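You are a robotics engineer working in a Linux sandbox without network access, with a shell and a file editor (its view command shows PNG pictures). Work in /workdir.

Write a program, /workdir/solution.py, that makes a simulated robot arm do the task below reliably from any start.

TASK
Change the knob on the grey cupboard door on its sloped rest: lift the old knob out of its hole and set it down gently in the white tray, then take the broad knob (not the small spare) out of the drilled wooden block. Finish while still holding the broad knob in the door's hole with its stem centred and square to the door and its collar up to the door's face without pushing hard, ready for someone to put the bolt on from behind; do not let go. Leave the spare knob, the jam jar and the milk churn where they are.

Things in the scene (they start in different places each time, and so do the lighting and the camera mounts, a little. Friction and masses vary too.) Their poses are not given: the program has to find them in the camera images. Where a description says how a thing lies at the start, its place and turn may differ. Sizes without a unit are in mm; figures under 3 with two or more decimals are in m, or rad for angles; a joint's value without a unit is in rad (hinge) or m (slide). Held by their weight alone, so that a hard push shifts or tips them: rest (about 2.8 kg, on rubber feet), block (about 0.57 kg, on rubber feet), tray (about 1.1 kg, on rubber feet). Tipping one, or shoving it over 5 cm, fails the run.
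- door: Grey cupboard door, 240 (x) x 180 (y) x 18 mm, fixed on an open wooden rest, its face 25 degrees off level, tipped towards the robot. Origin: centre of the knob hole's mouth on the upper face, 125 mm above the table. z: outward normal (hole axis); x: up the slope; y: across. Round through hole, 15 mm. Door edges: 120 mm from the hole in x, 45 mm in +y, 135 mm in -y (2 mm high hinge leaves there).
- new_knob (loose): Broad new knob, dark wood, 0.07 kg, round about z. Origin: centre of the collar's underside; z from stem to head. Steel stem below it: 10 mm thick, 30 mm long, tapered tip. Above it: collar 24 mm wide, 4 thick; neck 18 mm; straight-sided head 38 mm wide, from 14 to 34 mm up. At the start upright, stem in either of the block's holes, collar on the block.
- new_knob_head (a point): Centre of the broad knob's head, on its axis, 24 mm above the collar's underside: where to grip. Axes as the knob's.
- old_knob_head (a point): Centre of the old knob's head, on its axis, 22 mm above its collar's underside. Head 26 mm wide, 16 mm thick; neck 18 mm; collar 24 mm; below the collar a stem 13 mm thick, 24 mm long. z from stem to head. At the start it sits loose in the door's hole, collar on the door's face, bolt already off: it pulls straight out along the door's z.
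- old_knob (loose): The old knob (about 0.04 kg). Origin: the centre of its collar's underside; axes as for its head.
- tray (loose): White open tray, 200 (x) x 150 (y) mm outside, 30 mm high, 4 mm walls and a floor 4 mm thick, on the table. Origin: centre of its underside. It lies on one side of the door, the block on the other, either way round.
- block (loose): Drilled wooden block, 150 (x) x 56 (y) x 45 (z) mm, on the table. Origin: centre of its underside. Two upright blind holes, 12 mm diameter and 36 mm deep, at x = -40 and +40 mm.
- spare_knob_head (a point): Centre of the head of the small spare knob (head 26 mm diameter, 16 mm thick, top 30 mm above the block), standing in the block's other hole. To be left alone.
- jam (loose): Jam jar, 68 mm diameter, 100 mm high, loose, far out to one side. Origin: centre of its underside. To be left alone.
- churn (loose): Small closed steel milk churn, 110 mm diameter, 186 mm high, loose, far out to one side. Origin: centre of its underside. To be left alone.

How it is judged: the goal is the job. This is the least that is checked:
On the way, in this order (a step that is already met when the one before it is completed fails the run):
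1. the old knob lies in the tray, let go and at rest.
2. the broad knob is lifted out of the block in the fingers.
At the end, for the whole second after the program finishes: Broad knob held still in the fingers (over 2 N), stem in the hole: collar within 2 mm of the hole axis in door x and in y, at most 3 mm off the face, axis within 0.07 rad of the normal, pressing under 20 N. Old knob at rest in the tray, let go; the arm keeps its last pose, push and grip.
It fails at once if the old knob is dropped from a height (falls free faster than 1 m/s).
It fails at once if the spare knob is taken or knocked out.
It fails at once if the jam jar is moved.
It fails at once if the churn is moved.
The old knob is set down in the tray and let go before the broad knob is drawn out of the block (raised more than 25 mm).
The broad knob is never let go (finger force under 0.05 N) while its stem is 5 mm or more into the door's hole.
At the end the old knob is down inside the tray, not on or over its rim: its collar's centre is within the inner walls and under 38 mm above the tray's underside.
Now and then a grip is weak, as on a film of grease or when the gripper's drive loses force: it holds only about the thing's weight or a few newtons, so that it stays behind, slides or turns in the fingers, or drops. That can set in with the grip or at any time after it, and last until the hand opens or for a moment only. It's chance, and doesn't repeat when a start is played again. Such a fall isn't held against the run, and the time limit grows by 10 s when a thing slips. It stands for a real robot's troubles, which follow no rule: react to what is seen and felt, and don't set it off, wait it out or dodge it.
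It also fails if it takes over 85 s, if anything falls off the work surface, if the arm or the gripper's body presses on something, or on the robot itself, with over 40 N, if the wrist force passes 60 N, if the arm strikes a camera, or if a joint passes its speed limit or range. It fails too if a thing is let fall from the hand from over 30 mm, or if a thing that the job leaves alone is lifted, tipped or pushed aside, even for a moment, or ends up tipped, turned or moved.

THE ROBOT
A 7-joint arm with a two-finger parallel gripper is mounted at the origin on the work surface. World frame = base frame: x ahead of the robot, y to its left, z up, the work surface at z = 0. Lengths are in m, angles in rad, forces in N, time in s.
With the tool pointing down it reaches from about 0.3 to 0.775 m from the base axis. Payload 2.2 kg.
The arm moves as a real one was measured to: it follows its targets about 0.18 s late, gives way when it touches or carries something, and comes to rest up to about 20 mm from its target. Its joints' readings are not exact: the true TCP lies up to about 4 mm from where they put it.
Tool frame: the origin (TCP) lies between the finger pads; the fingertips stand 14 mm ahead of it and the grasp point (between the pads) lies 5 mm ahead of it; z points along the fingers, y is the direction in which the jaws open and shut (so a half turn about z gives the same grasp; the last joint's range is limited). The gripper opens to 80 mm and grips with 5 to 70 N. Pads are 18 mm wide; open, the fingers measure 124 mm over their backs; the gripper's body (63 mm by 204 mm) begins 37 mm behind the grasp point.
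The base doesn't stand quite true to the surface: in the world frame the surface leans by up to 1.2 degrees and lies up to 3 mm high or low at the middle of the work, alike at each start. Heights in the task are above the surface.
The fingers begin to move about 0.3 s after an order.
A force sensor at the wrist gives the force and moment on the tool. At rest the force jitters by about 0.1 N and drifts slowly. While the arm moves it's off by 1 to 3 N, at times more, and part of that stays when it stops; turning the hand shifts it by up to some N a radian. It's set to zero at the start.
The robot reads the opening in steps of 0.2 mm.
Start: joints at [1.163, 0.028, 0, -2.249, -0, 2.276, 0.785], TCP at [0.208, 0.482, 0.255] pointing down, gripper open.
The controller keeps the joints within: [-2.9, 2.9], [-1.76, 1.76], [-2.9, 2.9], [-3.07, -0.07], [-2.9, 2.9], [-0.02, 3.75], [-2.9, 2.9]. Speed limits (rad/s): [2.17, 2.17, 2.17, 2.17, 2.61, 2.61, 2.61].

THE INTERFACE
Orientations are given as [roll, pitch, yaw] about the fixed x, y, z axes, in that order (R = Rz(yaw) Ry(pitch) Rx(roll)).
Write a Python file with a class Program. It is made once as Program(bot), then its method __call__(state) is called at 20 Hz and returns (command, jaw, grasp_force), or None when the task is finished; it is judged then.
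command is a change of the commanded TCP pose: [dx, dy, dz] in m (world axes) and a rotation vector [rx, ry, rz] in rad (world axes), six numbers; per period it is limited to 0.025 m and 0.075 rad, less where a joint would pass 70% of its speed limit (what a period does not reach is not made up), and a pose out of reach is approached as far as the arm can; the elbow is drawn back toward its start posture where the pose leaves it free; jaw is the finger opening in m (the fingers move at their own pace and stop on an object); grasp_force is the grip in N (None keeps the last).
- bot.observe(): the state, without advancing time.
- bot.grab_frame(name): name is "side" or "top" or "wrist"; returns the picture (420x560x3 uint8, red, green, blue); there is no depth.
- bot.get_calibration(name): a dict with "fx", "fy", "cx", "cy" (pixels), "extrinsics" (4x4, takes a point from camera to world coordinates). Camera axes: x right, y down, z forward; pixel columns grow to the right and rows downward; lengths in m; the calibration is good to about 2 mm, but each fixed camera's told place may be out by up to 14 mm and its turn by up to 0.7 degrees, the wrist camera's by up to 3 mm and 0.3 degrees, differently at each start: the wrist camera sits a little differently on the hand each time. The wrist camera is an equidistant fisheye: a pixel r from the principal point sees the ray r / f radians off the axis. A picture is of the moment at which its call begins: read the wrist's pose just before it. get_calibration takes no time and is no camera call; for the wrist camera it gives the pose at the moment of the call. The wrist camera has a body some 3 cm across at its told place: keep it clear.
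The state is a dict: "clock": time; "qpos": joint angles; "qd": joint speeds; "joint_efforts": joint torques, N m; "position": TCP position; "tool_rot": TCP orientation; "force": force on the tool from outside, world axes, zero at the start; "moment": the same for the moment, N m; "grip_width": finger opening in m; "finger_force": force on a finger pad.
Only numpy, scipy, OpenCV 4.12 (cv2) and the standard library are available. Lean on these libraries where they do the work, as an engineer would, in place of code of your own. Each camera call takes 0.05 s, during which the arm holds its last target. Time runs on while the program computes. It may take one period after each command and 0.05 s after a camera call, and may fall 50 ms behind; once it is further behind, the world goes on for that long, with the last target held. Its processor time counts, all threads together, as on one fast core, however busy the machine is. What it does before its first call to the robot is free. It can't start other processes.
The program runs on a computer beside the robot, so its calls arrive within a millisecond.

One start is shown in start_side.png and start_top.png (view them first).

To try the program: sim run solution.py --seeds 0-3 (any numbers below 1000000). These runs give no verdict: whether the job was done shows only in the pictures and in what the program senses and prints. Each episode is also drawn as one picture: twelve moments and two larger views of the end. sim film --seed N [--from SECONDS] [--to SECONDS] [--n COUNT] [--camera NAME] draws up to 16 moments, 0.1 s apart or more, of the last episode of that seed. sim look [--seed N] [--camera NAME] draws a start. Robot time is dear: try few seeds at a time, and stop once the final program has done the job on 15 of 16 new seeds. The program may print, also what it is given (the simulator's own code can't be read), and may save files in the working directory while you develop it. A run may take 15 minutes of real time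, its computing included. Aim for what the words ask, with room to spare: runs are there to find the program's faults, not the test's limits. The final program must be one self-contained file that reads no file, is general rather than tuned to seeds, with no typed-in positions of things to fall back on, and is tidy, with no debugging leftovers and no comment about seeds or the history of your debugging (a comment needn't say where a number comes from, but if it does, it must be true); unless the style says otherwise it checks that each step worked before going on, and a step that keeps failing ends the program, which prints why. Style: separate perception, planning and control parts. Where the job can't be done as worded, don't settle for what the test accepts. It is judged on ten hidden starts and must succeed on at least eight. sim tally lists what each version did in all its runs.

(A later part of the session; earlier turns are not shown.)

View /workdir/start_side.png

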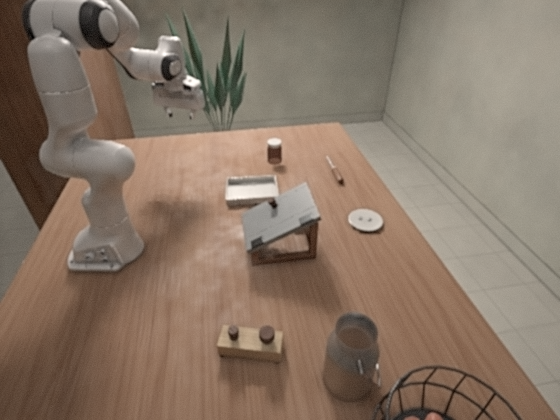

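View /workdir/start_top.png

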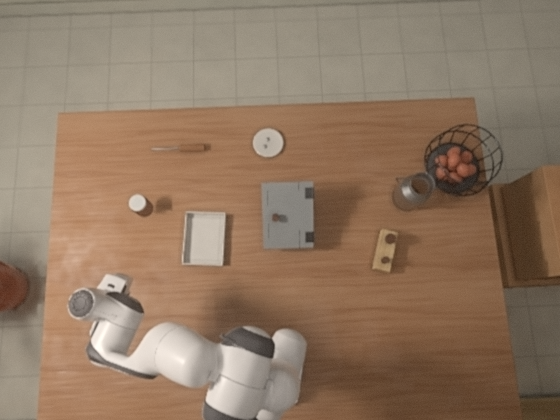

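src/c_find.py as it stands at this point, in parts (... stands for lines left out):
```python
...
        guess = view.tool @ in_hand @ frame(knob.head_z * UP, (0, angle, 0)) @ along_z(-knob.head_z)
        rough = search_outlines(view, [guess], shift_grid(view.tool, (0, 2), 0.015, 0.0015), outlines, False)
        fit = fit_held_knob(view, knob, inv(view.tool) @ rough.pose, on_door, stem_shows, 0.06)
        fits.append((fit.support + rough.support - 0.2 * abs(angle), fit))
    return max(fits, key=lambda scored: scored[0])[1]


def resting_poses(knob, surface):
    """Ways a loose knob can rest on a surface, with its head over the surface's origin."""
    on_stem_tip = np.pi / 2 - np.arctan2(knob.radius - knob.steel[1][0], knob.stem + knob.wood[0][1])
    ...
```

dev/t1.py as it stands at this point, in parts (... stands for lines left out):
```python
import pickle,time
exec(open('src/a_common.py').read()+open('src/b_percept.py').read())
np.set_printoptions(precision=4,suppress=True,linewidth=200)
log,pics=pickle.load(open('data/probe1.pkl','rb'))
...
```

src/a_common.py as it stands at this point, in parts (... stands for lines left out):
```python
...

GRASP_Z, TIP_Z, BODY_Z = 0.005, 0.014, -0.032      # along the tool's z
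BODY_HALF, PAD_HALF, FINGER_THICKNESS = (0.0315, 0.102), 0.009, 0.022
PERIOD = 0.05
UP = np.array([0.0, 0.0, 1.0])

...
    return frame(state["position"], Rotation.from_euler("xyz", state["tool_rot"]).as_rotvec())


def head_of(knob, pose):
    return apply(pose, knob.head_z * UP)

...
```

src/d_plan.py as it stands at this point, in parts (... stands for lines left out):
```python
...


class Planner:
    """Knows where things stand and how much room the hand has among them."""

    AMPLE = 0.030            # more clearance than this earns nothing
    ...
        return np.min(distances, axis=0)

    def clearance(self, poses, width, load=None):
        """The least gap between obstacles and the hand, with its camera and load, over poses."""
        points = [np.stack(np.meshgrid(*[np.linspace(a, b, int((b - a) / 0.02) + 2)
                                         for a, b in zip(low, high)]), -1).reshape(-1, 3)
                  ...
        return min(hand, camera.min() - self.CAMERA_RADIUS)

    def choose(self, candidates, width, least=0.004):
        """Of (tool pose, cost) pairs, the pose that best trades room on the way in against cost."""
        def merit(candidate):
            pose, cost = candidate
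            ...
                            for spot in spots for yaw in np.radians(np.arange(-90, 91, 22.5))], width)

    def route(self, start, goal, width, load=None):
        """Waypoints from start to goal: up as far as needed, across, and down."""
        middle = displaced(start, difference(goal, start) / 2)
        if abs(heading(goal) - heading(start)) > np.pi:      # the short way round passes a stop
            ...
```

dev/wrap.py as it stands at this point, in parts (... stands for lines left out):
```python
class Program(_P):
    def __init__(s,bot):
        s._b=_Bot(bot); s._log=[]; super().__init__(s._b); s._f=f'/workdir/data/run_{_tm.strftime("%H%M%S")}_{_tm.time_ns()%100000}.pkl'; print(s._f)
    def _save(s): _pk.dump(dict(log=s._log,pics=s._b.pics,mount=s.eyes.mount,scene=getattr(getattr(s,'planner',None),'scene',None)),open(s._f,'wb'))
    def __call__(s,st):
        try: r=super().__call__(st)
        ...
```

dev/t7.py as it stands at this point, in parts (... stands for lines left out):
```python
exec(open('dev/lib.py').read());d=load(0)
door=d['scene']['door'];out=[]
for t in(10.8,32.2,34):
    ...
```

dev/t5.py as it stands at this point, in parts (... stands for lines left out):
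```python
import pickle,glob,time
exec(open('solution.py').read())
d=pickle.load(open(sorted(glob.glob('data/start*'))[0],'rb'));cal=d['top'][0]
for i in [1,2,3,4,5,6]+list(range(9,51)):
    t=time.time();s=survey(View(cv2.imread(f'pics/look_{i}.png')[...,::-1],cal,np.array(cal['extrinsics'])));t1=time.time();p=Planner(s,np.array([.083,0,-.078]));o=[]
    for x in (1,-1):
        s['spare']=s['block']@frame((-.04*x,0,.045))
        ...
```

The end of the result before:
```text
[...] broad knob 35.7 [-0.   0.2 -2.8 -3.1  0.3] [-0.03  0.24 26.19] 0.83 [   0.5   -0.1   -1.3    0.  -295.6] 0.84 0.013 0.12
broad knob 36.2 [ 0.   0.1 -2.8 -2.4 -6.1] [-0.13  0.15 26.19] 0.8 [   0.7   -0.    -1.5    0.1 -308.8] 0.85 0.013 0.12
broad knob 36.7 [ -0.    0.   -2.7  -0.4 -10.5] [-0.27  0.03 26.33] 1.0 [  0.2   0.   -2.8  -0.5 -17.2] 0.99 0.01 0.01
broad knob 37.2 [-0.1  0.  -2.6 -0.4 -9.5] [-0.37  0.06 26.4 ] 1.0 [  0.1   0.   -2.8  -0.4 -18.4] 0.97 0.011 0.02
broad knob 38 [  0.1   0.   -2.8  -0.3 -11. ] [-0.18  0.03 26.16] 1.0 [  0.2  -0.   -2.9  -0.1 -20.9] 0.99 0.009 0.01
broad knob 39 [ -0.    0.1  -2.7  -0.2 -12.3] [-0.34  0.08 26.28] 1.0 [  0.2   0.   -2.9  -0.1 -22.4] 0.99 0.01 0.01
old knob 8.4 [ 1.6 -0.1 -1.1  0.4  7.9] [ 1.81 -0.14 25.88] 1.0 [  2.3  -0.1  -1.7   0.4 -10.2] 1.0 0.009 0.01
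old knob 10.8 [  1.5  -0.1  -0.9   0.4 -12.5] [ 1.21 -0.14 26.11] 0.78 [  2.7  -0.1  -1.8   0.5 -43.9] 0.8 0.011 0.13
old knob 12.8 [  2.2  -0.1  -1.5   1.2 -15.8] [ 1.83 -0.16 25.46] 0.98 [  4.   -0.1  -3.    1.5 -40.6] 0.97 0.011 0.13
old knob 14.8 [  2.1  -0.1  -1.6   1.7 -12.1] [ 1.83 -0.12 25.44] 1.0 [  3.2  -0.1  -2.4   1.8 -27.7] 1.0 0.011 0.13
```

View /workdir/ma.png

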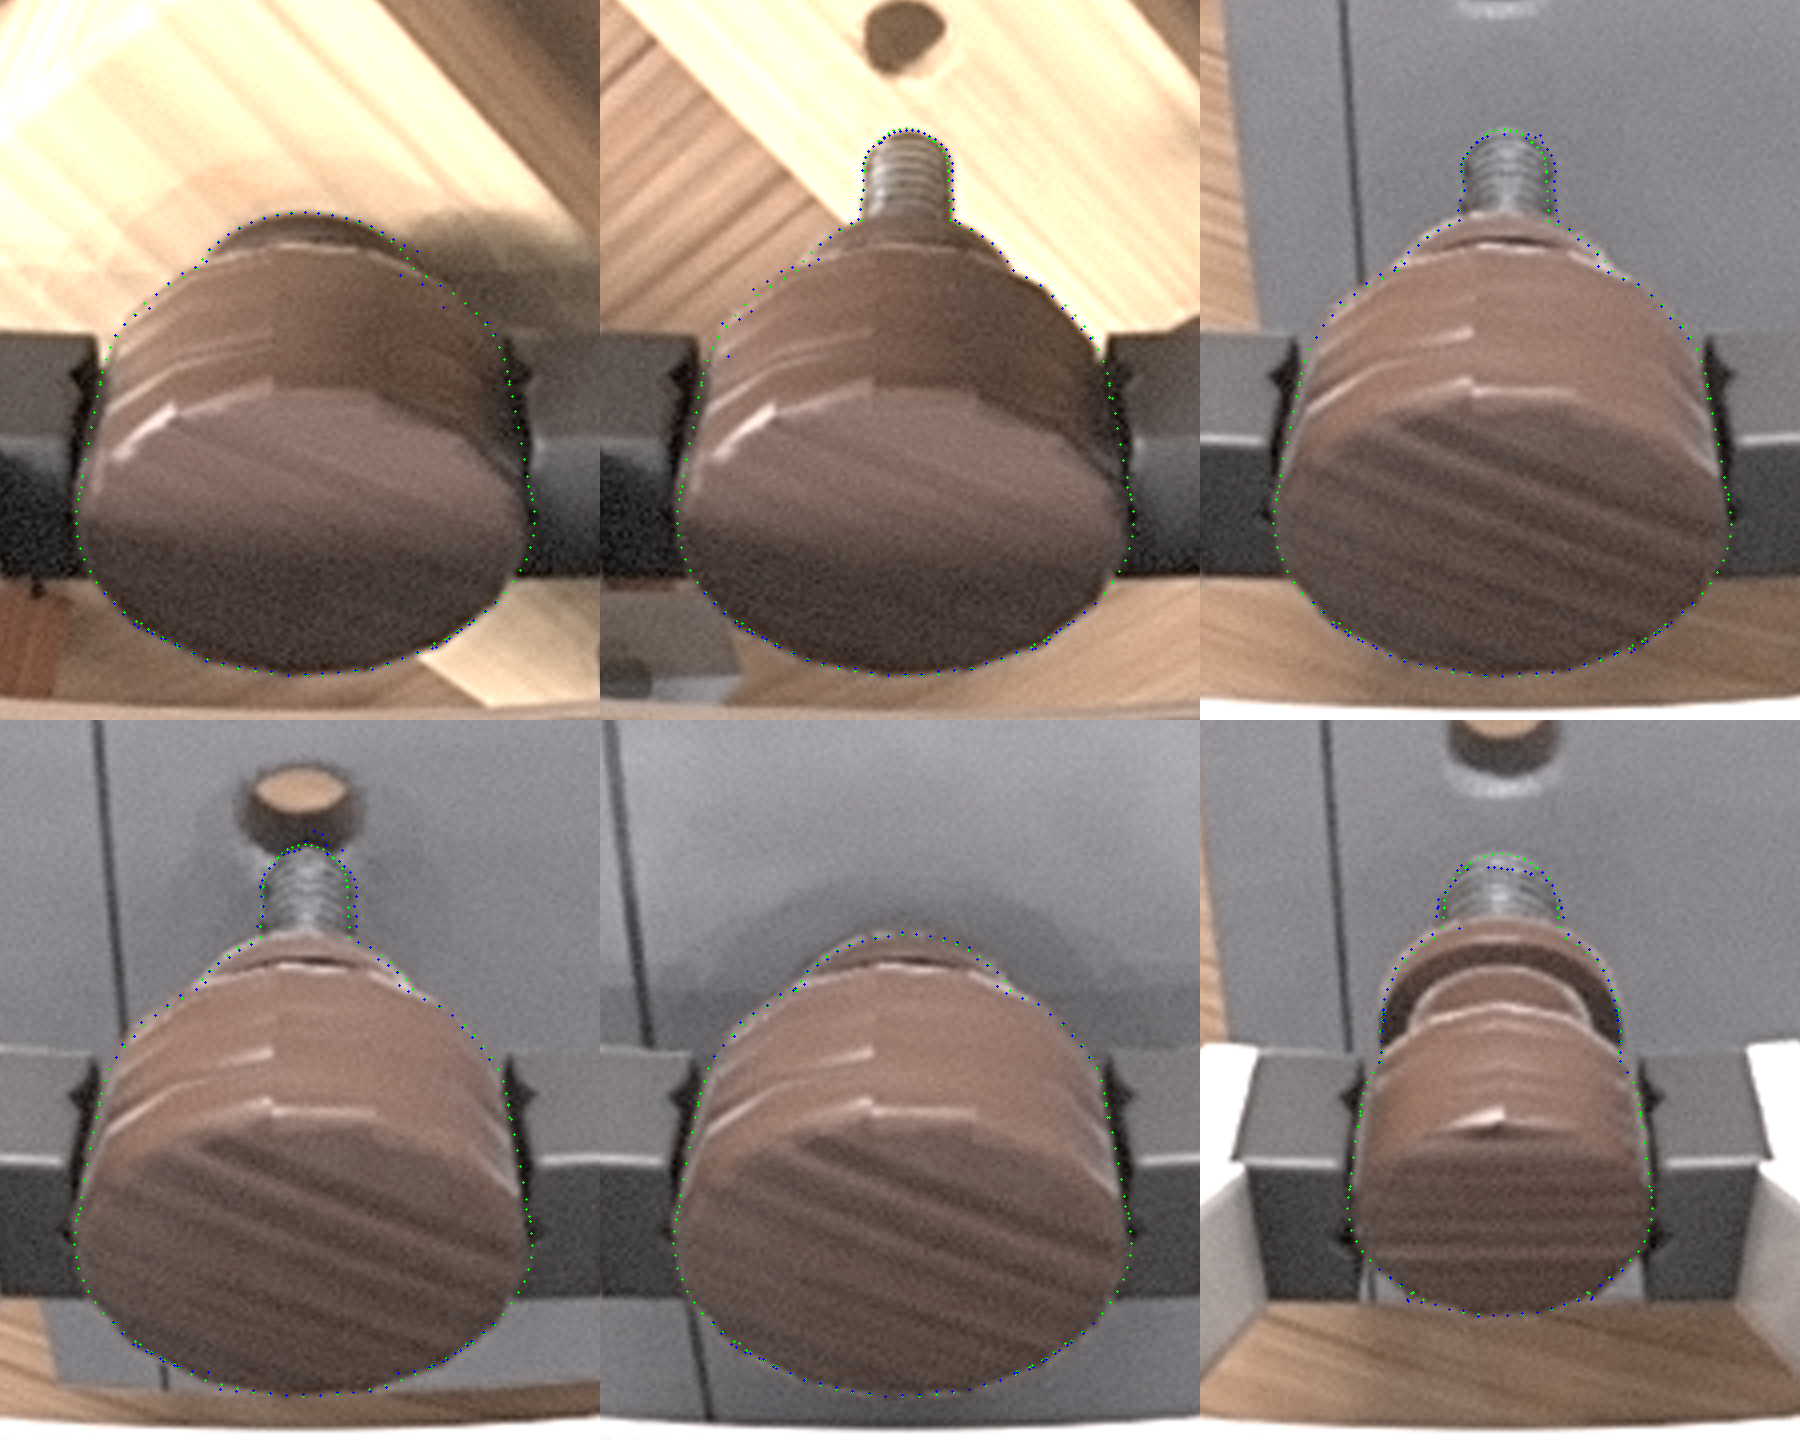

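```bash
cd /workdir; python3 - <<'E'
s=open('src/c_find.py').read()
s=s.replace('''        fits.append((fit.support + rough.support - 0.2 * abs(angle), fit))
''','''        points = sum(len(outline_in_picture(view, view.tool @ fit.pose, o)[0]) for o in outlines)
        fits.append((fit.support * np.sqrt(points) * (1 + rough.support), fit))
''')
open('src/c_find.py','w').write(s)
s=open('src/e_control.py').read()
a=s.index("# An approximate model"); b=s.index("LINK_MASSES =")
s=s[:a]+'''# An approximate model of the arm: its links' masses and centres, and the springs, dampers and
# joint friction through which it follows its target.
'''+s[b:]
a=s.index("JOINT_SPEEDS ="); b=s.index("class Tracker")
s=s[:a]+'''

def mass_matrix(links):
    mass, axes = 0.03 * np.eye(7), np.zeros((7, 3))
    for i, (link, weight, centre) in enumerate(zip(links, LINK_MASSES, LINK_CENTRES)):
        axes[i] = link[:3, 2]
        motion = np.cross(axes, apply(link, centre) - links[:, :3, 3])
        mass += weight * (motion @ motion.T + 0.004 * axes @ axes.T)
    return mass


'''+s[b:]
s=s.replace('''        jacobian, mass = arm_model(state["qpos"], pose[:3, 3])
''','''        links, _, jacobian = kinematics(state["qpos"])
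''').replace("torque = (mass @","torque = (mass_matrix(links) @")
s=s.replace('''        speed = norm(difference(self.smooth, self.recall(state["clock"] - 0.25)) * [1, 1, 1, 0.2, 0.2, 0.2]) / 0.25
        calm = 1 / (1 + (speed / self.CALM_SPEED) ** 2)
''','''        recent = difference(self.smooth, self.recall(state["clock"] - 0.25)) / 0.25
        calm = 1 / (1 + (norm(recent * [1, 1, 1, 0.2, 0.2, 0.2]) / self.CALM_SPEED) ** 2)
''')
a=s.index("class Arm:")
s=s[:a]+'''class Arm:
    """Motions as generators: each yield lets one control period pass."""

    GRIP_FORCE, BUMP_FORCE, ACCELERATION = 40.0, 11.0, 1.0

    def __init__(self, state):
        self.forces = deque(maxlen=6)
        self.sense(state)
        self.reference, self.jaw, self.frozen_axis = self.pose, 0.08, None
        self.tracker = Tracker(self.pose, state["clock"])

    def sense(self, state):
        self.state, self.pose, self.clock = state, tool_pose(state), state["clock"]
        self.width, self.squeeze = state["grip_width"], state["finger_force"]
        self.forces.append(np.array(state["force"]))

    def output(self):
        change = self.tracker.command(self.reference, self.pose, self.state, self.frozen_axis)
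        return change, self.jaw, self.GRIP_FORCE

    def force(self, samples=2):
        return np.mean(list(self.forces)[-samples:], axis=0)

    def halt(self):
        """Make the hand's present position the reference."""
        self.reference = shifted(self.reference, self.pose[:3, 3] - self.reference[:3, 3])

    def wait(self, seconds):
        end = self.clock + seconds
        while self.clock < end - 0.01:
            yield

    def follow(self, waypoints, speed=0.35):
        """Run through the waypoints with rounded corners, stopping if the hand bumps into something."""
        start = previous = self.reference
        legs, end, last = [], 0.0, 0.0
        for waypoint in waypoints:
            change = difference(waypoint, previous)
            size = max(norm(change[:3]), 0.25 * norm(change[3:]))
            if size > 1e-4:
                duration = max(1.5 * size / speed, np.sqrt(6 * size / self.ACCELERATION), 0.15)
                begin = end - 0.35 * min(duration, last)
                legs.append((change, begin, duration))
                previous, end, last = waypoint, begin + duration, duration

        def pose_at(time):
            pose = start
            for change, begin, duration in legs:
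                u = np.clip((time - begin) / duration, 0, 1)
                pose = displaced(pose, change * u * u * (3 - 2 * u))
            return pose

        time, usual = 0.0, self.force(6)
        while time < end:
            joint_step = self.tracker.inverse @ difference(pose_at(time + PERIOD), self.reference)
            time += PERIOD / np.clip(np.max(np.abs(joint_step) / (0.42 * JOINT_SPEEDS * PERIOD)), 1, 4)
            self.reference = pose_at(time)
            yield
            push = self.force() - usual
            usual = usual + 0.04 * push
            if norm(push) > self.BUMP_FORCE:
                self.reference = shifted(self.pose, 0.005 * unit(push))
                raise Setback("the hand bumped into something")

    def settle(self, tolerance, timeout=1.3):
        """Wait until the hand rests on the reference, or for the timeout."""
        end, calm = self.clock + timeout, 0
        while self.clock < end and calm < 2:
            before = self.pose
            yield
            error = difference(self.reference, self.pose)
            if self.frozen_axis is not None:
                error[:3] -= self.frozen_axis * (error[:3] @ self.frozen_axis)
            near = norm(error[:3]) < tolerance and norm(error[3:]) < 0.005 + 8 * tolerance
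            still = norm(difference(self.pose, before)[:3]) < min(tolerance / 2, 0.0006)
            calm = calm + 1 if near and still else 0

    def move(self, goal, speed, tolerance):
        yield from self.follow([goal], speed)
        yield from self.settle(tolerance)

    def advance(self, direction, distance, speed, limit, zero=None):
        """Go straight until something pushes back with limit newtons; True if it did."""
        start, zero = self.reference, self.force(6) if zero is None else zero
        for step in range(1, int(distance / (speed * PERIOD)) + 9):
            self.reference = shifted(start, direction * min(step * speed * PERIOD, distance))
            yield
            push = self.force() - zero
            if -push @ direction > limit or norm(push) > limit + 5:
                self.reference = shifted(start, direction * (difference(self.pose, start)[:3] @ direction))
                return True
        return False

    def close(self):
        self.jaw, end, steady = 0.0, self.clock + 2.0, 0
        yield from self.wait(0.4)
        while self.clock < end and steady < 3:
            before = self.width
            yield
            steady = steady + 1 if abs(self.width - before) < 0.0005 else 0

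    def open(self, width):
        self.jaw, end = width, self.clock + 1.5
        while self.clock < end and self.width < width - 0.004:
            yield


'''
open('src/e_control.py','w').write(s)
s=open('src/a_common.py').read()
s=s.replace('''PERIOD = 0.05''','''
# The arm's links as modified Denavit-Hartenberg (a, d, alpha), and its joints' limits.
LINKS = ((0, 0.333, 0), (0, 0, -np.pi / 2), (0, 0.316, np.pi / 2), (0.0825, 0, np.pi / 2),
         (-0.0825, 0.384, -np.pi / 2), (0, 0, np.pi / 2), (0.088, 0, np.pi / 2))
JOINT_LOW = np.array([-2.9, -1.76, -2.9, -3.07, -2.9, -0.02, -2.9])
JOINT_HIGH = np.array([2.9, 1.76, 2.9, -0.07, 2.9, 3.75, 2.9])
JOINT_SPEEDS = np.array([2.17] * 4 + [2.61] * 3)
PERIOD = 0.05''')
s=s.replace('''def head_of''','''LINK_OFFSETS = [frame((a, 0, 0), (alpha, 0, 0)) @ along_z(d) for a, d, alpha in LINKS]
TOOL_OFFSET = frame((0, 0, 0.2056), (0, 0, -np.pi / 4))


def kinematics(joints):
    """The links' poses, the tool's pose and its Jacobian."""
    links, pose = np.zeros((7, 4, 4)), np.eye(4)
    for i, angle in enumerate(joints):
        links[i] = pose = pose @ LINK_OFFSETS[i] @ about_z(angle)
    tool, axes = pose @ TOOL_OFFSET, links[:, :3, 2]
    return links, tool, np.vstack([np.cross(axes, tool[:3, 3] - links[:, :3, 3]).T, axes.T])


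def head_of''')
open('src/a_common.py','w').write(s)
E
cat > src/d_plan.py <<'E'
# ======================================================================================
# PLANNING
# ======================================================================================

# On the door the jaws open up and down the slope, so the knob's weight can't turn it between them.
DOOR_TURN = about_z(np.pi / 2)


def box_distance(points, low, high):
    return norm(np.maximum(np.maximum(np.array(low) - points, points - np.array(high)), 0), axis=-1)


def post_distance(points, pose, radius, height):
    sideways = norm(points[..., :2] - pose[:2, 3], axis=-1) - radius
    return np.hypot(np.maximum(sideways, 0), np.maximum(points[..., 2] - pose[2, 3] - height, 0))


def hand_at(point, yaw, lean=0.0):
    """The tool pose with its grasp point at the point, pointing down but leaning towards its yaw."""
    return frame(point, (0, 0, yaw)) @ about_y(-lean) @ FLIP @ along_z(-GRASP_Z)


def hand_on(knob, pose):
    """The tool pose on a knob's axis with the head between the pads."""
    return pose @ along_z(knob.head_z) @ FLIP @ along_z(-GRASP_Z)


def stem_lean(pose):
    """The angle of a knob's stem from straight down, and the compass direction it points in."""
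    return angle_between(pose[:3, 2], UP), np.arctan2(-pose[1, 2], -pose[0, 2])


class Planner:
    """Knows where things stand and how much room the hand has among them."""

    LEAST, AMPLE, TRAVEL_ROOM = 0.005, 0.022, 0.030
    CAMERA_RADIUS, WRIST_RADIUS = 0.02, 0.07

    def __init__(self, scene, camera_position, start_joints):
        self.scene, self.camera_position, self.start_joints = scene, camera_position, start_joints

    def obstacle_distance(self, points):
        """How far each point is from an obstacle; gaps to the low things count threefold."""
        scene, door = self.scene, self.scene["door"]
        footprint = apply(inv(frame(door[:3, 3], (0, 0, heading(door)))), points)[..., :2]
        beside = box_distance(footprint, (-0.112, DOOR_Y[0] - 0.005), (0.120, DOOR_Y[1]))
        above = np.maximum((points - door[:3, 3]) @ door[:3, 2], 0)
        in_tray = np.abs(apply(inv(scene["tray"]), points))
        to_rim = np.abs((in_tray[..., :2] - TRAY_HALF).max(-1) + 0.002) - 0.002
        low = [points[..., 2] - table_height(scene),
               np.hypot(np.maximum(to_rim, 0), np.maximum(in_tray[..., 2] - TRAY_HEIGHT, 0)),
               box_distance(np.abs(apply(inv(scene["block"]), points)), (0, 0, 0), (*BLOCK_HALF, BLOCK_HEIGHT))]
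        tall = [np.hypot(beside, 2 * above),
                post_distance(points, scene["churn"], CHURN_RADIUS + 0.008, CHURN_HEIGHT + 0.004),
                post_distance(points, scene["jar"], JAR_RADIUS + 0.008, JAR_HEIGHT + 0.004)]
        if "spare" in scene:
            tall.append(post_distance(points, scene["spare"], SPARE_RADIUS, SPARE_HEIGHT))
        return np.minimum(3 * np.min(low, axis=0), np.min(tall, axis=0))

    def clearance(self, poses, width, load=()):
        """The least gap between obstacles and the hand, with its camera and load, over poses."""
        points = [np.stack(np.meshgrid(*[np.linspace(a, b, int((b - a) / 0.025) + 2)
                                         for a, b in zip(low, high)]), -1).reshape(-1, 3)
                  for low, high in hand_boxes(width)]
        ball = self.camera_position + self.CAMERA_RADIUS * unit(np.mgrid[-1:2, -1:2, -1:2].T.reshape(-1, 3))
        points = np.concatenate(points + [ball, np.reshape(load, (-1, 3))])
        return self.obstacle_distance(np.array([apply(pose, points) for pose in poses])).min()

    def reachable(self, pose):
        """Whether the arm gets there with its joints well inside their ranges and its wrist clear."""
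        joints = self.start_joints.copy()
        joints[0] = np.arctan2(pose[1, 3], pose[0, 3])
        joints[6] -= heading(pose) - joints[0]
        for _ in range(40):
            links, tool, jacobian = kinematics(joints)
            error, inverse = difference(pose, tool), np.linalg.pinv(jacobian, 0.005)
            pull = (self.start_joints - joints) * [0, 1, 1, 1, 1, 1, 0]
            step = inverse @ error + 0.15 * (pull - inverse @ jacobian @ pull)
            joints += step / max(1, np.abs(step).max() / 0.25)
        wrist = links[5:, :3, 3]
        return (norm(error) < 0.004 and (joints > JOINT_LOW + 0.15).all() and (joints < JOINT_HIGH - 0.15).all()
                and norm(wrist[:, :2], axis=1).min() > 0.27
                and self.obstacle_distance(wrist).min() > self.WRIST_RADIUS + self.AMPLE)

    def choose(self, candidates, width):
        """Of (tool pose, cost) pairs, the pose that best trades room on the way in against cost."""
        ranked = []
        for pose, cost in candidates:
            room = self.clearance([shifted(pose, UP * z) for z in (0, 0.04)], width)
            if room > self.LEAST:
                ranked.append((cost - min(room, self.AMPLE), pose))
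        ranked.sort(key=lambda entry: entry[0])
        return next((pose for _, pose in ranked[:12] if self.reachable(pose)), None)

    def upright_grasp(self, point, width):
        """A grasp from above, with any turn; the hand leans only where room is short."""
        return self.choose([(hand_at(point, yaw, lean), 0.004 * abs(yaw - 0.6) + 0.035 * lean)
                            for yaw in np.radians(np.arange(-165, 166, 15)) for lean in (0, 0.3)], width)

    def fitting_grasp(self, knob, pose, width):
        """A grasp of a fallen knob that leaves its stem pointing far enough ahead to be fitted."""
        lean, yaw = stem_lean(pose)
        if lean > 1.75:
            return None
        return self.choose([(hand_at(head_of(knob, pose), yaw, lean - left), 0.01 * left)
                            for left in (0.4, 0.55, 0.7) if lean - left < 0.95], width)

    def any_grasp(self, knob, pose, width):
        """Any grasp of a fallen knob: across its head if it lies, by its stem if that points up."""
        lean, yaw = stem_lean(pose)
        if lean > 2.4:
            return self.upright_grasp(apply(pose, -0.5 * knob.stem * UP), width)
        point = head_of(knob, pose) + UP * 0.002
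        return self.choose([(hand_at(point, yaw + flip, tilt), 0.015 * abs(tilt) + 0.001 * flip)
                            for flip in (0, np.pi) for tilt in (0, 0.3, -0.3, 0.6, -0.6)], width)

    def laying_place(self, knob, in_hand, width):
        """Where to lay a badly held knob on the table so that it can be gripped for fitting."""
        load, candidates = apply(in_hand, rim_points(knob)), []
        turn = inv(FLIP) @ in_hand
        leans = [lean for lean in (0, 0.3, -0.3, 0.6, 0.95)
                 if 1.0 < stem_lean(about_y(-lean) @ turn)[0] < 2.25]
        spots = np.array([(x, y, table_height(self.scene) + 0.02)
                          for x in np.arange(0.34, 0.6, 0.05) for y in np.arange(-0.36, 0.37, 0.06)])
        room = np.minimum(*[self.obstacle_distance(spots + UP * z) for z in (0.05, 0.1)])
        free = [spot for spot in spots[np.argsort(-np.minimum(room, 0.2))] if norm(spot[:2]) > 0.4
                and not any(over(self.scene[name], half, spot, 0.06)
                            for name, half in (("tray", TRAY_HALF), ("block", BLOCK_HALF)))]
        for spot in free[:10]:
            for yaw in np.radians([90, 60, 120, -60, -90, 30, -30, 150]) if leans else ():
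                pose = hand_at(spot, yaw, leans[0])
                pose = shifted(pose, UP * (spot[2] - 0.02 - apply(pose, load)[:, 2].min()))
                laid = frame(spot, (0, 0, stem_lean(pose @ in_hand)[1])) @ about_y(-1.4) @ along_z(-knob.head_z)
                if self.fitting_grasp(knob, laid, width) is not None:
                    if self.choose([(pose, 0)], width) is not None:
                        return pose
        return None

    def tray_place(self, knob, in_hand, width):
        """A tool pose, pointing down, at which a held knob just touches the middle part of the tray."""
        height = TRAY_FLOOR + max(apply(in_hand, rim_points(knob))[:, 2].max(), TIP_Z + 0.002) - GRASP_Z
        spots = [(0, 0), (0.03, 0), (-0.03, 0), (-0.03, 0.02), (-0.03, -0.02), (0, 0.02), (0, -0.02)]
        return self.choose([(hand_at(apply(self.scene["tray"], (*spot, height)), yaw),
                             0.004 * abs(yaw - 0.6) + 0.2 * norm(spot))
                            for spot in spots for yaw in np.radians(np.arange(-90, 113, 22.5))], width)

    def route(self, start, goal, width, load=()):
        """Waypoints from start to goal: up as far as needed, across, and down."""
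        middle = displaced(start, difference(goal, start) / 2)
        long_way = abs(heading(goal) - heading(start)) > np.pi       # the short way passes a joint's stop
        if long_way:
            middle = displaced(middle, np.r_[0, 0, 0, 0, 0, np.pi])
        middle[:2, 3] *= max(1, 0.36 / norm(middle[:2, 3]))
        for height in np.arange(min(start[2, 3], goal[2, 3]), 0.4, 0.015):
            ends = [shifted(pose, UP * max(height - pose[2, 3], 0)) for pose in (start, goal)]
            across = [ends[0], shifted(middle, UP * ((ends[0][2, 3] + ends[1][2, 3]) / 2 - middle[2, 3])), ends[1]]
            samples = [displaced(a, difference(b, a) * share) for a, b in zip(across, across[1:])
                       for share in np.linspace(0, 1, 6)]
            if self.clearance(samples, width, load) > self.TRAVEL_ROOM:
                break
        return (across if long_way or norm(middle[:2, 3]) < 0.361 else ends) + [goal]


E
cat > src/f_task.py <<'E'
# ======================================================================================
# TASK
# ======================================================================================

class Job:
    """The knob change as one generator; a step raises Setback to be tried again, or Failure."""

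    ATTEMPTS, DEADLINE, SLIP_ALLOWANCE = 5, 83.0, 10.0
    FIRM_SQUEEZE, GOOD_FIT = 8.0, 0.55

    def __init__(self, eyes, arm):
        self.eyes, self.arm = eyes, arm
        self.scene = self.planner = None
        self.held = self.in_hand = self.held_width = None      # the knob in the fingers
        self.seats = {}                 # per knob: (pose, on the door?) where it may still stand
        self.last_seen = {}             # per knob: where its head last was

    def run(self):
        if not any(self.eyes.calibrate() for _ in range(3)):
            raise Failure("the wrist camera can't make out the finger pads")
        self.scene = survey(self.eyes.fixed("top"))
        self.planner = Planner(self.scene, self.eyes.mount[:3, 3], np.array(self.arm.state["qpos"]))
        yield
        for step in (self.locate_door, self.remove_old_knob, self.locate_block, self.fit_broad_knob):
            yield from self.insist(step)

    def insist(self, step):
        for _ in range(self.ATTEMPTS):
            try:
                yield from self.watching_grip(step())
                return
            except Setback as setback:
                reason, self.arm.frozen_axis = setback, None
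                self.note(f"{reason}; trying again")
        raise Failure(f"{step.__name__.replace('_', ' ')} keeps failing: {reason}")

    def note(self, text):
        print(f"{self.arm.clock:.1f} s: {text}")

    # ---- Keeping track of what is held. ----

    def watching_grip(self, steps):
        """Run the steps, breaking off as soon as the fingers close on nothing."""
        for _ in steps:
            yield
            if self.held is not None:
                self.last_seen[self.held] = head_of(self.held, self.arm.pose @ self.in_hand)
                if self.arm.width < self.held_width - 0.006:
                    lost, self.held = self.held, None
                    self.arm.halt()
                    raise Setback(f"the {lost.name} slipped out of the fingers")

    def look_at_grip(self, view, on_door, stem_shows):
        """Update the held knob's pose in the hand; True if it has moved there, or can't be seen."""
        knob, before = self.held, self.in_hand
        fit = fit_held_knob(view, knob, before, on_door, stem_shows, 0.015 if stem_shows else 0.003)
        if fit.support < 0.65:
            wider = search_held_knob(view, knob, before, on_door, stem_shows)
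            if wider.support > fit.support + 0.1:
                fit = wider
        self.debug('grip', hd(knob, fit.pose), fit.support)
        if fit.support < 0.45:
            return True
        self.in_hand = fit.pose
        return (norm(head_of(knob, fit.pose) - head_of(knob, before)) > 0.0018
                or angle_between(fit.pose[:3, 2], before[:3, 2]) > 0.05)

    def grip_is_deep(self):
        return norm(head_of(self.held, self.in_hand) - GRASP_Z * UP) < 0.009

    def opening(self, knob):
        return 2 * knob.radius + 0.022

    def travel(self, goal, tolerance):
        load = () if self.held is None else apply(self.in_hand, rim_points(self.held))
        yield from self.arm.follow(self.planner.route(self.arm.reference, goal, self.arm.width, load))
        yield from self.arm.settle(tolerance)

    def release(self):
        knob, self.held = self.held, None
        yield from self.arm.open(self.opening(knob))

    # ---- Locating the door and the block. ----

    def locate_door(self):
        door = self.scene["door"]
        self.arm.jaw = self.opening(OLD)
        yield from self.travel(door @ frame((0, -0.07, 0.135)) @ DOOR_TURN @ FLIP, 0.003)
        fit = find_door(self.eyes.wrist(), door)
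        self.debug('door', fit.support, difference(fit.pose, door) * 1e3)
        if fit.support < self.GOOD_FIT:
            raise Setback("the door's outline is unclear")
        top_camera_error = (fit.pose[:3, 3] - door[:3, 3]) * (1, 1, 0)
        self.scene.update({name: shifted(pose, top_camera_error) for name, pose in self.scene.items()})
        self.scene["door"] = fit.pose
        self.seats[OLD] = [(fit.pose, True)]
        self.last_seen[OLD] = fit.pose[:3, 3]

    def locate_block(self):
        block = self.scene["block"]
        self.arm.jaw = self.opening(BROAD)
        yield from self.travel(block @ frame((-0.04, 0, 0.225)) @ FLIP, 0.003)
        view = self.eyes.wrist()
        fit = find_block(view, block)
        self.debug('block', fit.support, difference(fit.pose, block) * 1e3)
        seats = block_seats(view, fit.pose) if fit.support > self.GOOD_FIT else None
        if seats is None:
            raise Setback("the block and its knobs are unclear")
        neighbour = min(("jar", "churn"), key=lambda name: norm(self.scene[name][:3, 3] - block[:3, 3]))
        self.scene[neighbour] = shifted(self.scene[neighbour], (fit.pose[:3, 3] - block[:3, 3]) * (1, 1, 0))
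        self.scene.update(block=fit.pose, spare=seats[1])
        self.seats[BROAD] = [(seats[0], False)]
        self.last_seen[BROAD] = seats[0][:3, 3]

    # ---- Picking a knob up. ----

    def pick(self, knob):
        """Take the knob from its seat if it is there, else from wherever it has fallen."""
        yield from self.arm.open(self.opening(knob))
        for seat, on_door in self.seats[knob]:
            if norm(seat[:3, 3] - self.last_seen[knob]) < 0.11:
                if (yield from self.pick_seated(knob, seat, on_door)):
                    return
        yield from self.pick_fallen(knob)

    def pick_seated(self, knob, seat, on_door):
        """Draw the knob out of a hole; False if it isn't in it."""
        arm, normal = self.arm, seat[:3, 2]
        grasp = (hand_on(knob, seat @ DOOR_TURN) if on_door
                 else self.planner.upright_grasp(head_of(knob, seat), self.opening(knob)))
        if grasp is None:
            raise Failure(f"there is no room for the hand at the {knob.name}")
        above = shifted(grasp, 0.04 * normal)
        if norm(difference(above, arm.reference)) < 0.06:
            yield from arm.move(above, 0.15, 0.002)
        else:
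            yield from self.travel(above, 0.002)
        fit = fit_seated_knob(self.eyes.wrist(), knob, seat, on_door, 0.009)
        self.debug('seated', fit.support, difference(fit.pose, seat)[:3] * 1e3, heading(grasp), self.planner.clearance([grasp], self.opening(knob)))
        if fit.support < 0.45:
            return False
        pose = seat
        for _ in range(3):
            grasp, pose = shifted(grasp, fit.pose[:3, 3] - pose[:3, 3]), fit.pose
            yield from arm.move(grasp, 0.08, 0.0007)
            fit = fit_seated_knob(self.eyes.wrist(), knob, pose, on_door, 0.003)
            self.debug('at grasp', fit.support, (inv(arm.pose) @ fit.pose)[:3, 3] * 1e3)
            if abs((inv(arm.pose) @ fit.pose)[1, 3]) < 0.0009:
                break
        if not on_door:
            self.seats[knob][0] = (fit.pose, False)
        yield from self.grip(knob, fit.pose, 2 * knob.radius)
        self.look_at_grip(self.eyes.wrist(), on_door, stem_shows=False)
        for height in (0.010, knob.stem + 0.012):
            yield from arm.follow([shifted(grasp, height * normal)], 0.05)
            yield from arm.wait(0.15)
            in_hole = height < knob.stem
            weak = self.look_at_grip(self.eyes.wrist(), on_door, not in_hole) or arm.squeeze < self.FIRM_SQUEEZE
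            if weak and in_hole and not (on_door and knob is BROAD):
                yield from arm.advance(-normal, height, 0.03, 2.5)
                yield from self.release()
                raise Setback(f"the {knob.name} did not come up firmly with the hand")
        return True

    def grip(self, knob, pose, width):
        yield from self.arm.close()
        self.debug('gripped', self.arm.width, self.arm.squeeze)
        if abs(self.arm.width - width) > 0.004:
            yield from self.arm.open(self.opening(knob))
            raise Setback(f"the fingers missed the {knob.name}")
        seen = inv(self.arm.pose) @ pose
        pitch = np.arctan2(-seen[0, 2], -seen[2, 2])
        self.in_hand = frame(seen[:3, 3] * (1, 0, 1), (0, pitch, 0)) @ FLIP
        self.held, self.held_width = knob, self.arm.width

    def search(self, knob):
        """Look down from a few places, nearest first, for a knob that has fallen."""
        others = [pose[:3, 3] + 0.022 * UP for pose in
                  (self.scene["block"] @ frame((x, 0, BLOCK_HEIGHT)) for x in (BLOCK_HOLE_X, -BLOCK_HOLE_X))]
        if knob is BROAD:
            others = [self.scene["spare"][:3, 3] + 0.022 * UP, self.last_seen[OLD]]
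        door, last = self.scene["door"][:2, 3], self.last_seen[knob][:2]
        places = [np.array(place) for place in ((0.36, door[1] - 0.04), (0.45, door[1] + 0.25),
                                                (0.45, door[1] - 0.32), (0.62, door[1] + 0.2),
                                                (0.62, door[1] - 0.28))]
        for place in sorted(places, key=lambda place: norm(place - last + (0.05, 0))):
            yield from self.travel(hand_at((*place, 0.29), np.arctan2(place[1], place[0]) / 2), 0.004)
            fit = find_loose_knob(self.eyes.wrist(), knob, self.scene, others)
            self.debug('search', fit.support, None if fit.pose is None else (fit.pose[:3, 3], stem_lean(fit.pose)))
            if fit.support > self.GOOD_FIT:
                return fit.pose
        raise Setback(f"the fallen {knob.name} is nowhere to be seen")

    def look_closer(self, knob, pose, guesses=None):
        view = self.eyes.wrist()
        surface = surface_seen(self.scene, view.eye, head_of(knob, pose))
        fit = fit_loose_knob(view, knob, guesses or resting_poses(knob, surface), surface, 0.01)
        self.debug('closer', fit.support, head_of(knob, fit.pose), stem_lean(fit.pose))
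        if fit.support < 0.45:
            raise Setback(f"the fallen {knob.name} is not where it seemed")
        self.last_seen[knob] = head_of(knob, fit.pose)
        return fit.pose

    def pick_fallen(self, knob, pose=None):
        arm, planner, width = self.arm, self.planner, self.opening(knob)
        if pose is None:
            pose = yield from self.search(knob)
        head = head_of(knob, pose)
        yaw = np.arctan2(head[1], head[0]) / 2
        look = hand_at(head + 0.1 * UP, yaw) @ frame((-0.04, 0, 0))
        while planner.clearance([look], width) < planner.AMPLE:
            look = shifted(look, 0.02 * UP)
        yield from self.travel(look, 0.003)
        pose = self.look_closer(knob, pose)
        if knob is OLD and self.lies_in_tray(pose):
            return
        lean = stem_lean(pose)[0]
        if lean < 0.6:
            grasp = fitting = planner.upright_grasp(head_of(knob, pose), width)
        else:
            fitting = planner.fitting_grasp(knob, pose, width) if knob is BROAD else None
            grasp = planner.any_grasp(knob, pose, width) if fitting is None else fitting
        if grasp is None:
            raise Failure(f"the fallen {knob.name} lies where the hand can't get at it")
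        yield from self.travel(shifted(grasp, 0.045 * UP), 0.002)
        closer = self.look_closer(knob, pose, [pose])
        grasp = shifted(grasp, (head_of(knob, closer) - head_of(knob, pose)) * (1, 1, 0))
        yield from arm.move(shifted(grasp, 0.008 * UP), 0.1, 0.001)
        if (yield from arm.advance(-UP, 0.008, 0.025, 3.0)):
            yield from arm.move(shifted(arm.reference, 0.002 * UP), 0.05, 0.001)
        yield from self.grip(knob, closer, 2 * (knob.steel[0][0] if lean > 2.4 else knob.radius))
        yield from arm.move(shifted(arm.reference, 0.04 * UP), 0.1, 0.003)
        self.look_at_grip(self.eyes.wrist(), on_door=False, stem_shows=True)
        if knob is BROAD and fitting is None:
            yield from self.lay_down_and_regrip()

    def set_down(self, place):
        """From above the place, lower the held knob until it touches, let go and draw back."""
        arm = self.arm
        yield from self.travel(shifted(place, 0.045 * UP), 0.01)
        yield from arm.move(shifted(place, 0.007 * UP), 0.12, 0.002)
        touched = yield from arm.advance(-UP, 0.016, 0.015, 2.0)
        self.debug('touch', touched, (arm.pose[2, 3] - place[2, 3]) * 1e3)
        pose = arm.pose @ self.in_hand
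        yield from self.release()
        yield from arm.move(shifted(arm.reference, 0.07 * UP), 0.2, 0.004)
        return pose

    def lay_down_and_regrip(self):
        knob = self.held
        place = self.planner.laying_place(knob, self.in_hand, self.opening(knob))
        if place is None:
            raise Failure(f"there is no free place to lay the {knob.name} for a better grip")
        pose = yield from self.set_down(place)
        yield from self.pick_fallen(knob, pose)

    # ---- The old knob. ----

    def lies_in_tray(self, pose):
        return (over(self.scene["tray"], TRAY_HALF, pose[:3, 3], -0.005)
                and pose[2, 3] - self.scene["tray"][2, 3] < 0.045)

    def remove_old_knob(self):
        if self.held is None:
            yield from self.pick(OLD)
        if self.held is not None:
            yield from self.put_in_tray()
        yield from self.check_at_rest_in_tray()

    def put_in_tray(self):
        def planned_place():
            place = self.planner.tray_place(OLD, self.in_hand, self.opening(OLD))
            if place is None:
                raise Failure("there is no room for the hand in the tray")
            return place

        place = planned_place()
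        yield from self.travel(shifted(place, UP * (0.18 - place[2, 3])), 0.004)
        view = self.eyes.wrist()
        fit = find_tray(view, self.scene["tray"])
        self.debug('tray', fit.support, difference(fit.pose, self.scene["tray"]) * 1e3)
        if fit.support < 0.45:
            raise Setback("the tray's outline is unclear")
        self.scene["tray"] = fit.pose
        self.look_at_grip(view, on_door=False, stem_shows=True)
        yield from self.set_down(planned_place())

    def check_at_rest_in_tray(self):
        """Watch the dark patch on the tray's floor until it stays put."""
        before, end = None, self.arm.clock + 6.0
        while self.arm.clock < end:
            place = knob_in_tray(self.eyes.wrist(), self.scene["tray"])
            self.debug('in tray', place)
            if place is None:
                raise Setback("the old knob is not to be seen in the tray")
            self.last_seen[OLD] = place
            if before is not None and norm(place - before) < 0.0012:
                return
            before = place
            yield from self.arm.wait(0.3)
        raise Setback("the old knob keeps rolling")

    # ---- The broad knob. ----

    def fit_broad_knob(self):
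        if self.held is None:
            yield from self.pick(BROAD)
        for _ in range(2):
            if self.arm.squeeze < self.FIRM_SQUEEZE or not self.grip_is_deep():
                break
            if (yield from self.line_up()) and (yield from self.insert()):
                return
            yield from self.withdraw()
        yield from self.put_back()
        raise Setback("the grip on the broad knob was not to be trusted")

    def over_hole(self, height):
        """The tool pose that holds the knob square over the hole with its collar at that height."""
        return self.scene["door"] @ along_z(height) @ DOOR_TURN @ inv(self.in_hand)

    def collar_error(self):
        """The collar's position in the door's frame, and the knob's angle from the door's normal."""
        pose = inv(self.scene["door"]) @ self.arm.pose @ self.in_hand
        return pose[:3, 3], angle_between(pose[:3, 2], UP)

    def line_up(self):
        """Bring the stem's tip just over the hole; False if the knob moves in the fingers."""
        self.seats[BROAD][1:] = [(self.scene["door"], True)]
        yield from self.travel(self.over_hole(0.075), 0.002)
        view = self.eyes.wrist()
        self.look_at_grip(view, on_door=True, stem_shows=True)
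        fit = refit_door(view, self.scene["door"])
        if fit.support < self.GOOD_FIT:
            fit = find_door(view, self.scene["door"])
        if fit.support < 0.4:
            raise Setback("the door's outline is unclear")
        self.debug('door', fit.support, (inv(self.scene['door']) @ fit.pose)[:3, 3] * 1e3)
        self.scene["door"] = fit.pose
        self.debug('hole', fit_hole(view, fit.pose).support, (inv(fit.pose) @ fit_hole(view, fit.pose).pose)[:3, 3] * 1e3)
        yield from self.arm.move(self.over_hole(BROAD.stem + 0.012), 0.1, 0.001)
        view = self.eyes.wrist()
        if self.look_at_grip(view, on_door=True, stem_shows=True):
            return False
        fit = refit_door(view, self.scene["door"])
        self.debug('door', fit.support, (inv(self.scene['door']) @ fit.pose)[:3, 3] * 1e3)
        if fit.support > self.GOOD_FIT:
            self.scene["door"] = fit.pose
        fit = fit_hole(view, self.scene["door"])
        self.debug('hole', fit.support, (inv(self.scene['door']) @ fit.pose)[:3, 3] * 1e3)
        if fit.support > 0.7:
            self.scene["door"] = fit.pose
        yield from self.arm.move(self.over_hole(BROAD.stem + 0.005), 0.05, 0.0006)
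        return self.arm.squeeze > self.FIRM_SQUEEZE

    def insert(self):
        """Put the stem in and the collar on the face; True if it is then centred, square and held."""
        arm, normal = self.arm, self.scene["door"][:3, 2]
        zero = arm.force(6)
        if (yield from arm.advance(-normal, BROAD.stem + 0.001, 0.022, 4.0, zero)):
            if self.collar_error()[0][2] > 0.006:
                self.note("the stem caught on the way in")
                return False
        self.look_at_grip(self.eyes.wrist(), on_door=True, stem_shows=False)
        yield from arm.move(self.over_hole(0.004), 0.05, 0.0005)
        touched = yield from arm.advance(-normal, 0.008, 0.01, 1.8)
        arm.frozen_axis = normal
        yield from arm.settle(0.0005, 1.5)
        yield from arm.wait(0.3)
        moved = self.look_at_grip(self.eyes.wrist(), on_door=True, stem_shows=False)
        offset, tilt = self.collar_error()
        press = (arm.force(4) - zero) @ normal
        self.note(f"collar {offset[0] * 1e3:+.1f}, {offset[1] * 1e3:+.1f} mm from the hole's axis and "
                  f"{offset[2] * 1e3:+.1f} mm from the face as seen, {tilt:.3f} rad off square, pressing {press:.1f} N")
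        return (touched and not moved and np.abs(offset[:2]).max() < 0.001 and abs(offset[2]) < 0.0035
                and tilt < 0.035 and press < 12 and arm.squeeze > self.FIRM_SQUEEZE)

    def withdraw(self):
        """Draw the stem straight out of the door's hole, if it is in."""
        self.arm.frozen_axis, (offset, _) = None, self.collar_error()
        rise = max(BROAD.stem + 0.012 - offset[2], 0)
        yield from self.arm.follow([shifted(self.arm.reference, rise * self.scene["door"][:3, 2])], 0.05)

    def put_back(self):
        """Stand the broad knob in its hole in the block again, to take a fresh grip."""
        arm, (seat, _) = self.arm, self.seats[BROAD][0]
        grasp = self.planner.upright_grasp(head_of(BROAD, seat), self.opening(BROAD))
        seat = frame(seat[:3, 3], (0, 0, heading(grasp)))
        if self.planner.choose([(seat @ inv(self.in_hand), 0)], self.opening(BROAD)) is None:
            yield from self.lay_down_and_regrip()
            return
        yield from self.travel(seat @ along_z(BROAD.stem + 0.02) @ inv(self.in_hand), 0.002)
        self.look_at_grip(self.eyes.wrist(), on_door=False, stem_shows=True)
        yield from arm.move(seat @ along_z(BROAD.stem + 0.005) @ inv(self.in_hand), 0.06, 0.0006)
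        yield from arm.advance(-UP, BROAD.stem + 0.007, 0.025, 3.0)
        if (arm.pose @ self.in_hand)[2, 3] - seat[2, 3] > 0.012:
            yield from arm.follow([shifted(arm.reference, 0.03 * UP)], 0.05)
            raise Setback("the broad knob would not go back into the block")
        yield from self.release()

    def debug(self, *a): pass


def hd(k,p): return None


class Program:
    def __init__(self, bot):
        self.eyes, self.arm = Eyes(bot), Arm(bot.observe())
        self.job = Job(self.eyes, self.arm)
        self.steps = self.job.run()

    def __call__(self, state):
        self.arm.sense(state)
        try:
            next(self.steps)
        except StopIteration:
            self.job.note("the broad knob is held in the door, ready for its bolt")
            return None
        except Failure as failure:
            self.job.note(f"stopped, because {failure}")
            return None
        return self.arm.output()
E
python3 - <<'E'
s=open('/workdir/src/c_find.py').read()
s=s.replace('''def resting_poses''','''def knob_in_tray(view, tray):
    """The middle of the knob-coloured patch inside the tray, or None if there is none."""
    xs, ys = (np.arange(-half + 0.006, half - 0.005, 0.001) for half in TRAY_HALF)
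    points = apply(tray, np.dstack(np.meshgrid(xs, ys, [0.025])).reshape(len(ys), len(xs), 3))
    colour, seen = sample(view.log_colour(1.5), view.project(points)), view.shows(points)
    if not seen.any():
        return None
    colour = colour - np.median(colour[seen], axis=0)
    patch = seen & (colour @ WARMTH > 0.15) & (colour @ YELLOWNESS < -0.025) & (colour @ LIGHTNESS < -0.25)
    patch = cv2.morphologyEx(patch.astype(np.uint8), cv2.MORPH_OPEN, np.ones((7, 7), np.uint8)) > 0
    return points[patch].mean(0) if patch.sum() > 150 else None


def resting_poses''')
open('/workdir/src/c_find.py','w').write(s)
s=open('/workdir/dev/wrap.py').read()
s=s.replace("getattr(getattr(s,'planner',None),'scene',None)","s.job.scene,hand=s.job.in_hand")
s+='''
def hd(k,p):
    g=along_z(GRASP_Z+k.head_z)@FLIP
    return (difference(p@along_z(k.head_z),g@along_z(k.head_z))*1e3)[:5].round(1)
Job.debug=lambda s,*a: print('   %.1f'%s.arm.clock,*[round(float(x),3) if isinstance(x,(float,np.floating)) else x for x in a])
'''
open('/workdir/dev/wrap.py','w').write(s)
open('/workdir/dev/haptic.py','w').write('''
_run=Job.run
def _probe(s):
    yield from _run(s)
    arm=s.arm;D=s.scene['door'];arm.frozen_axis=None;s.debug('mount',s.eyes.mount[:3,3]*1e3,(inv(tool_pose(s.eyes.bot.observe()))@s.eyes.bot.get_calibration('wrist')['extrinsics'])[:3,3]*1e3)
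    base=s.over_hole(0.005);yield from arm.move(base,.03,.0005);res=[]
    for ax in(0,1):
        for sg in(1,-1):
            yield from arm.follow([base],.03);yield from arm.wait(.4)
            t=yield from arm.advance(D[:3,ax]*sg,.012,.008,2.0);p=(inv(D)@arm.pose@s.in_hand@along_z(-.015));res.append(p[ax,3]*1e3)
    s.debug('HAPTIC',np.array(res),'true axis at',np.array([res[0]+res[1],res[2]+res[3]])/2)
Job.run=_probe
''')
E
echo 'cat dev/logged.py dev/haptic.py > dev/logged_h.py' >> build.sh; sh build.sh; cat > dev/t5.py <<'E'
exec(open('dev/lib.py').read())
d=pickle.load(open(sorted(glob.glob('data/start*'))[0],'rb'));cal=d['top'][0]
for i in [1,2,4,11,12,13,22,24,26,27,28,29,30,33,36,40,47]:
    t=time.time();s=survey(View(cv2.imread(f'pics/look_{i}.png')[...,::-1],cal,np.array(cal['extrinsics'])));t1=time.time();p=Planner(s,np.array([.083,0,-.078]),d['state']['qpos']);o=[]
    for x in (1,-1):
        s['spare']=s['block']@frame((-.04*x,0,.045))
        g=p.upright_grasp(apply(s['block'],(.04*x,0,.069)),.06);o+=[heading(g),angle_between(g[:3,2],-UP),p.clearance([g],.06)*1e3] if g is not None else [9,9,-1]
    t2=time.time();g=p.tray_place(OLD,along_z(.027)@FLIP,.05);print(i,np.round(o,1),np.round([heading(g),p.clearance([g],.05)*1e3],1),p.reachable(hand_on(OLD,s['door']@DOOR_TURN)),np.round([t1-t,t2-t1,time.time()-t2],2))
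d=load(0);print(knob_in_tray(view(d,18.1),d['scene']['tray']),knob_in_tray(view(d,3.2),d['scene']['tray']))
E
OPENBLAS_NUM_THREADS=1 python3 dev/t5.py
```

```text
1 [ 0.8  0.  32.8  0.5  0.  40. ] [ 0.8 95.8] True [0.29 0.06 0.04]
2 [ 2.4  0.  22.7  0.5  0.  30.2] [ 0.8 85.3] True [0.28 0.06 0.05]
4 [ 0.8  0.  18.8 -0.5  0.  34.8] [ 0.8 74.9] True [0.29 0.06 0.05]
11 [ 0.3  0.  19.   0.5  0.  43.5] [ 0.8 51.4] True [0.29 0.06 0.05]
12 [ 1.6  0.  14.1  1.3  0.  17.1] [  0.8 108.6] True [0.31 0.06 0.05]
13 [ 0.5  0.  30.2  0.5  0.  30.2] [ 0.8 27.2] True [0.3  0.06 0.05]
22 [ 0.5  0.  22.3  1.   0.  23.4] [ 0.8 18.6] True [0.29 0.06 0.04]
24 [ 0.   0.  26.3  0.5  0.  43.5] [  0.8 116.3] True [0.28 0.06 0.05]
26 [ 0.8  0.  18.8  0.5  0.  30.2] [ 0.8 59.6] True [0.29 0.05 0.04]
27 [ 1.6  0.   8.   0.3  0.  36. ] [ 0.8 86.1] True [0.26 0.06 0.05]
28 [-1.   0.  21.8  1.8  0.3  8.7] [ 0.8 36.2] True [0.26 0.09 0.04]
29 [ 1.3  0.  15.7  0.5  0.  28.5] [ 0.8 32.7] True [0.27 0.05 0.04]
30 [ 1.3  0.  17.1  0.5  0.  43.5] [ 0.8 86.1] True [0.27 0.06 0.05]
33 [ 1.8  0.  17.1  1.   0.  15.8] [ 0.8 79.6] True [0.28 0.06 0.05]
36 [ 1.3  0.  17.1  2.4  0.  25.2] [ 1.2 26.9] True [0.28 0.06 0.05]
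40 [ 2.1  0.  25.5  0.8  0.  21.9] [ 0.8 59.4] True [0.27 0.06 0.05]
47 [ 0.5  0.  17.7  0.5  0.  36. ] [ 0.8 45.7] True [0.28 0.06 0.05]
[0.43 0.22 0.02] None
```

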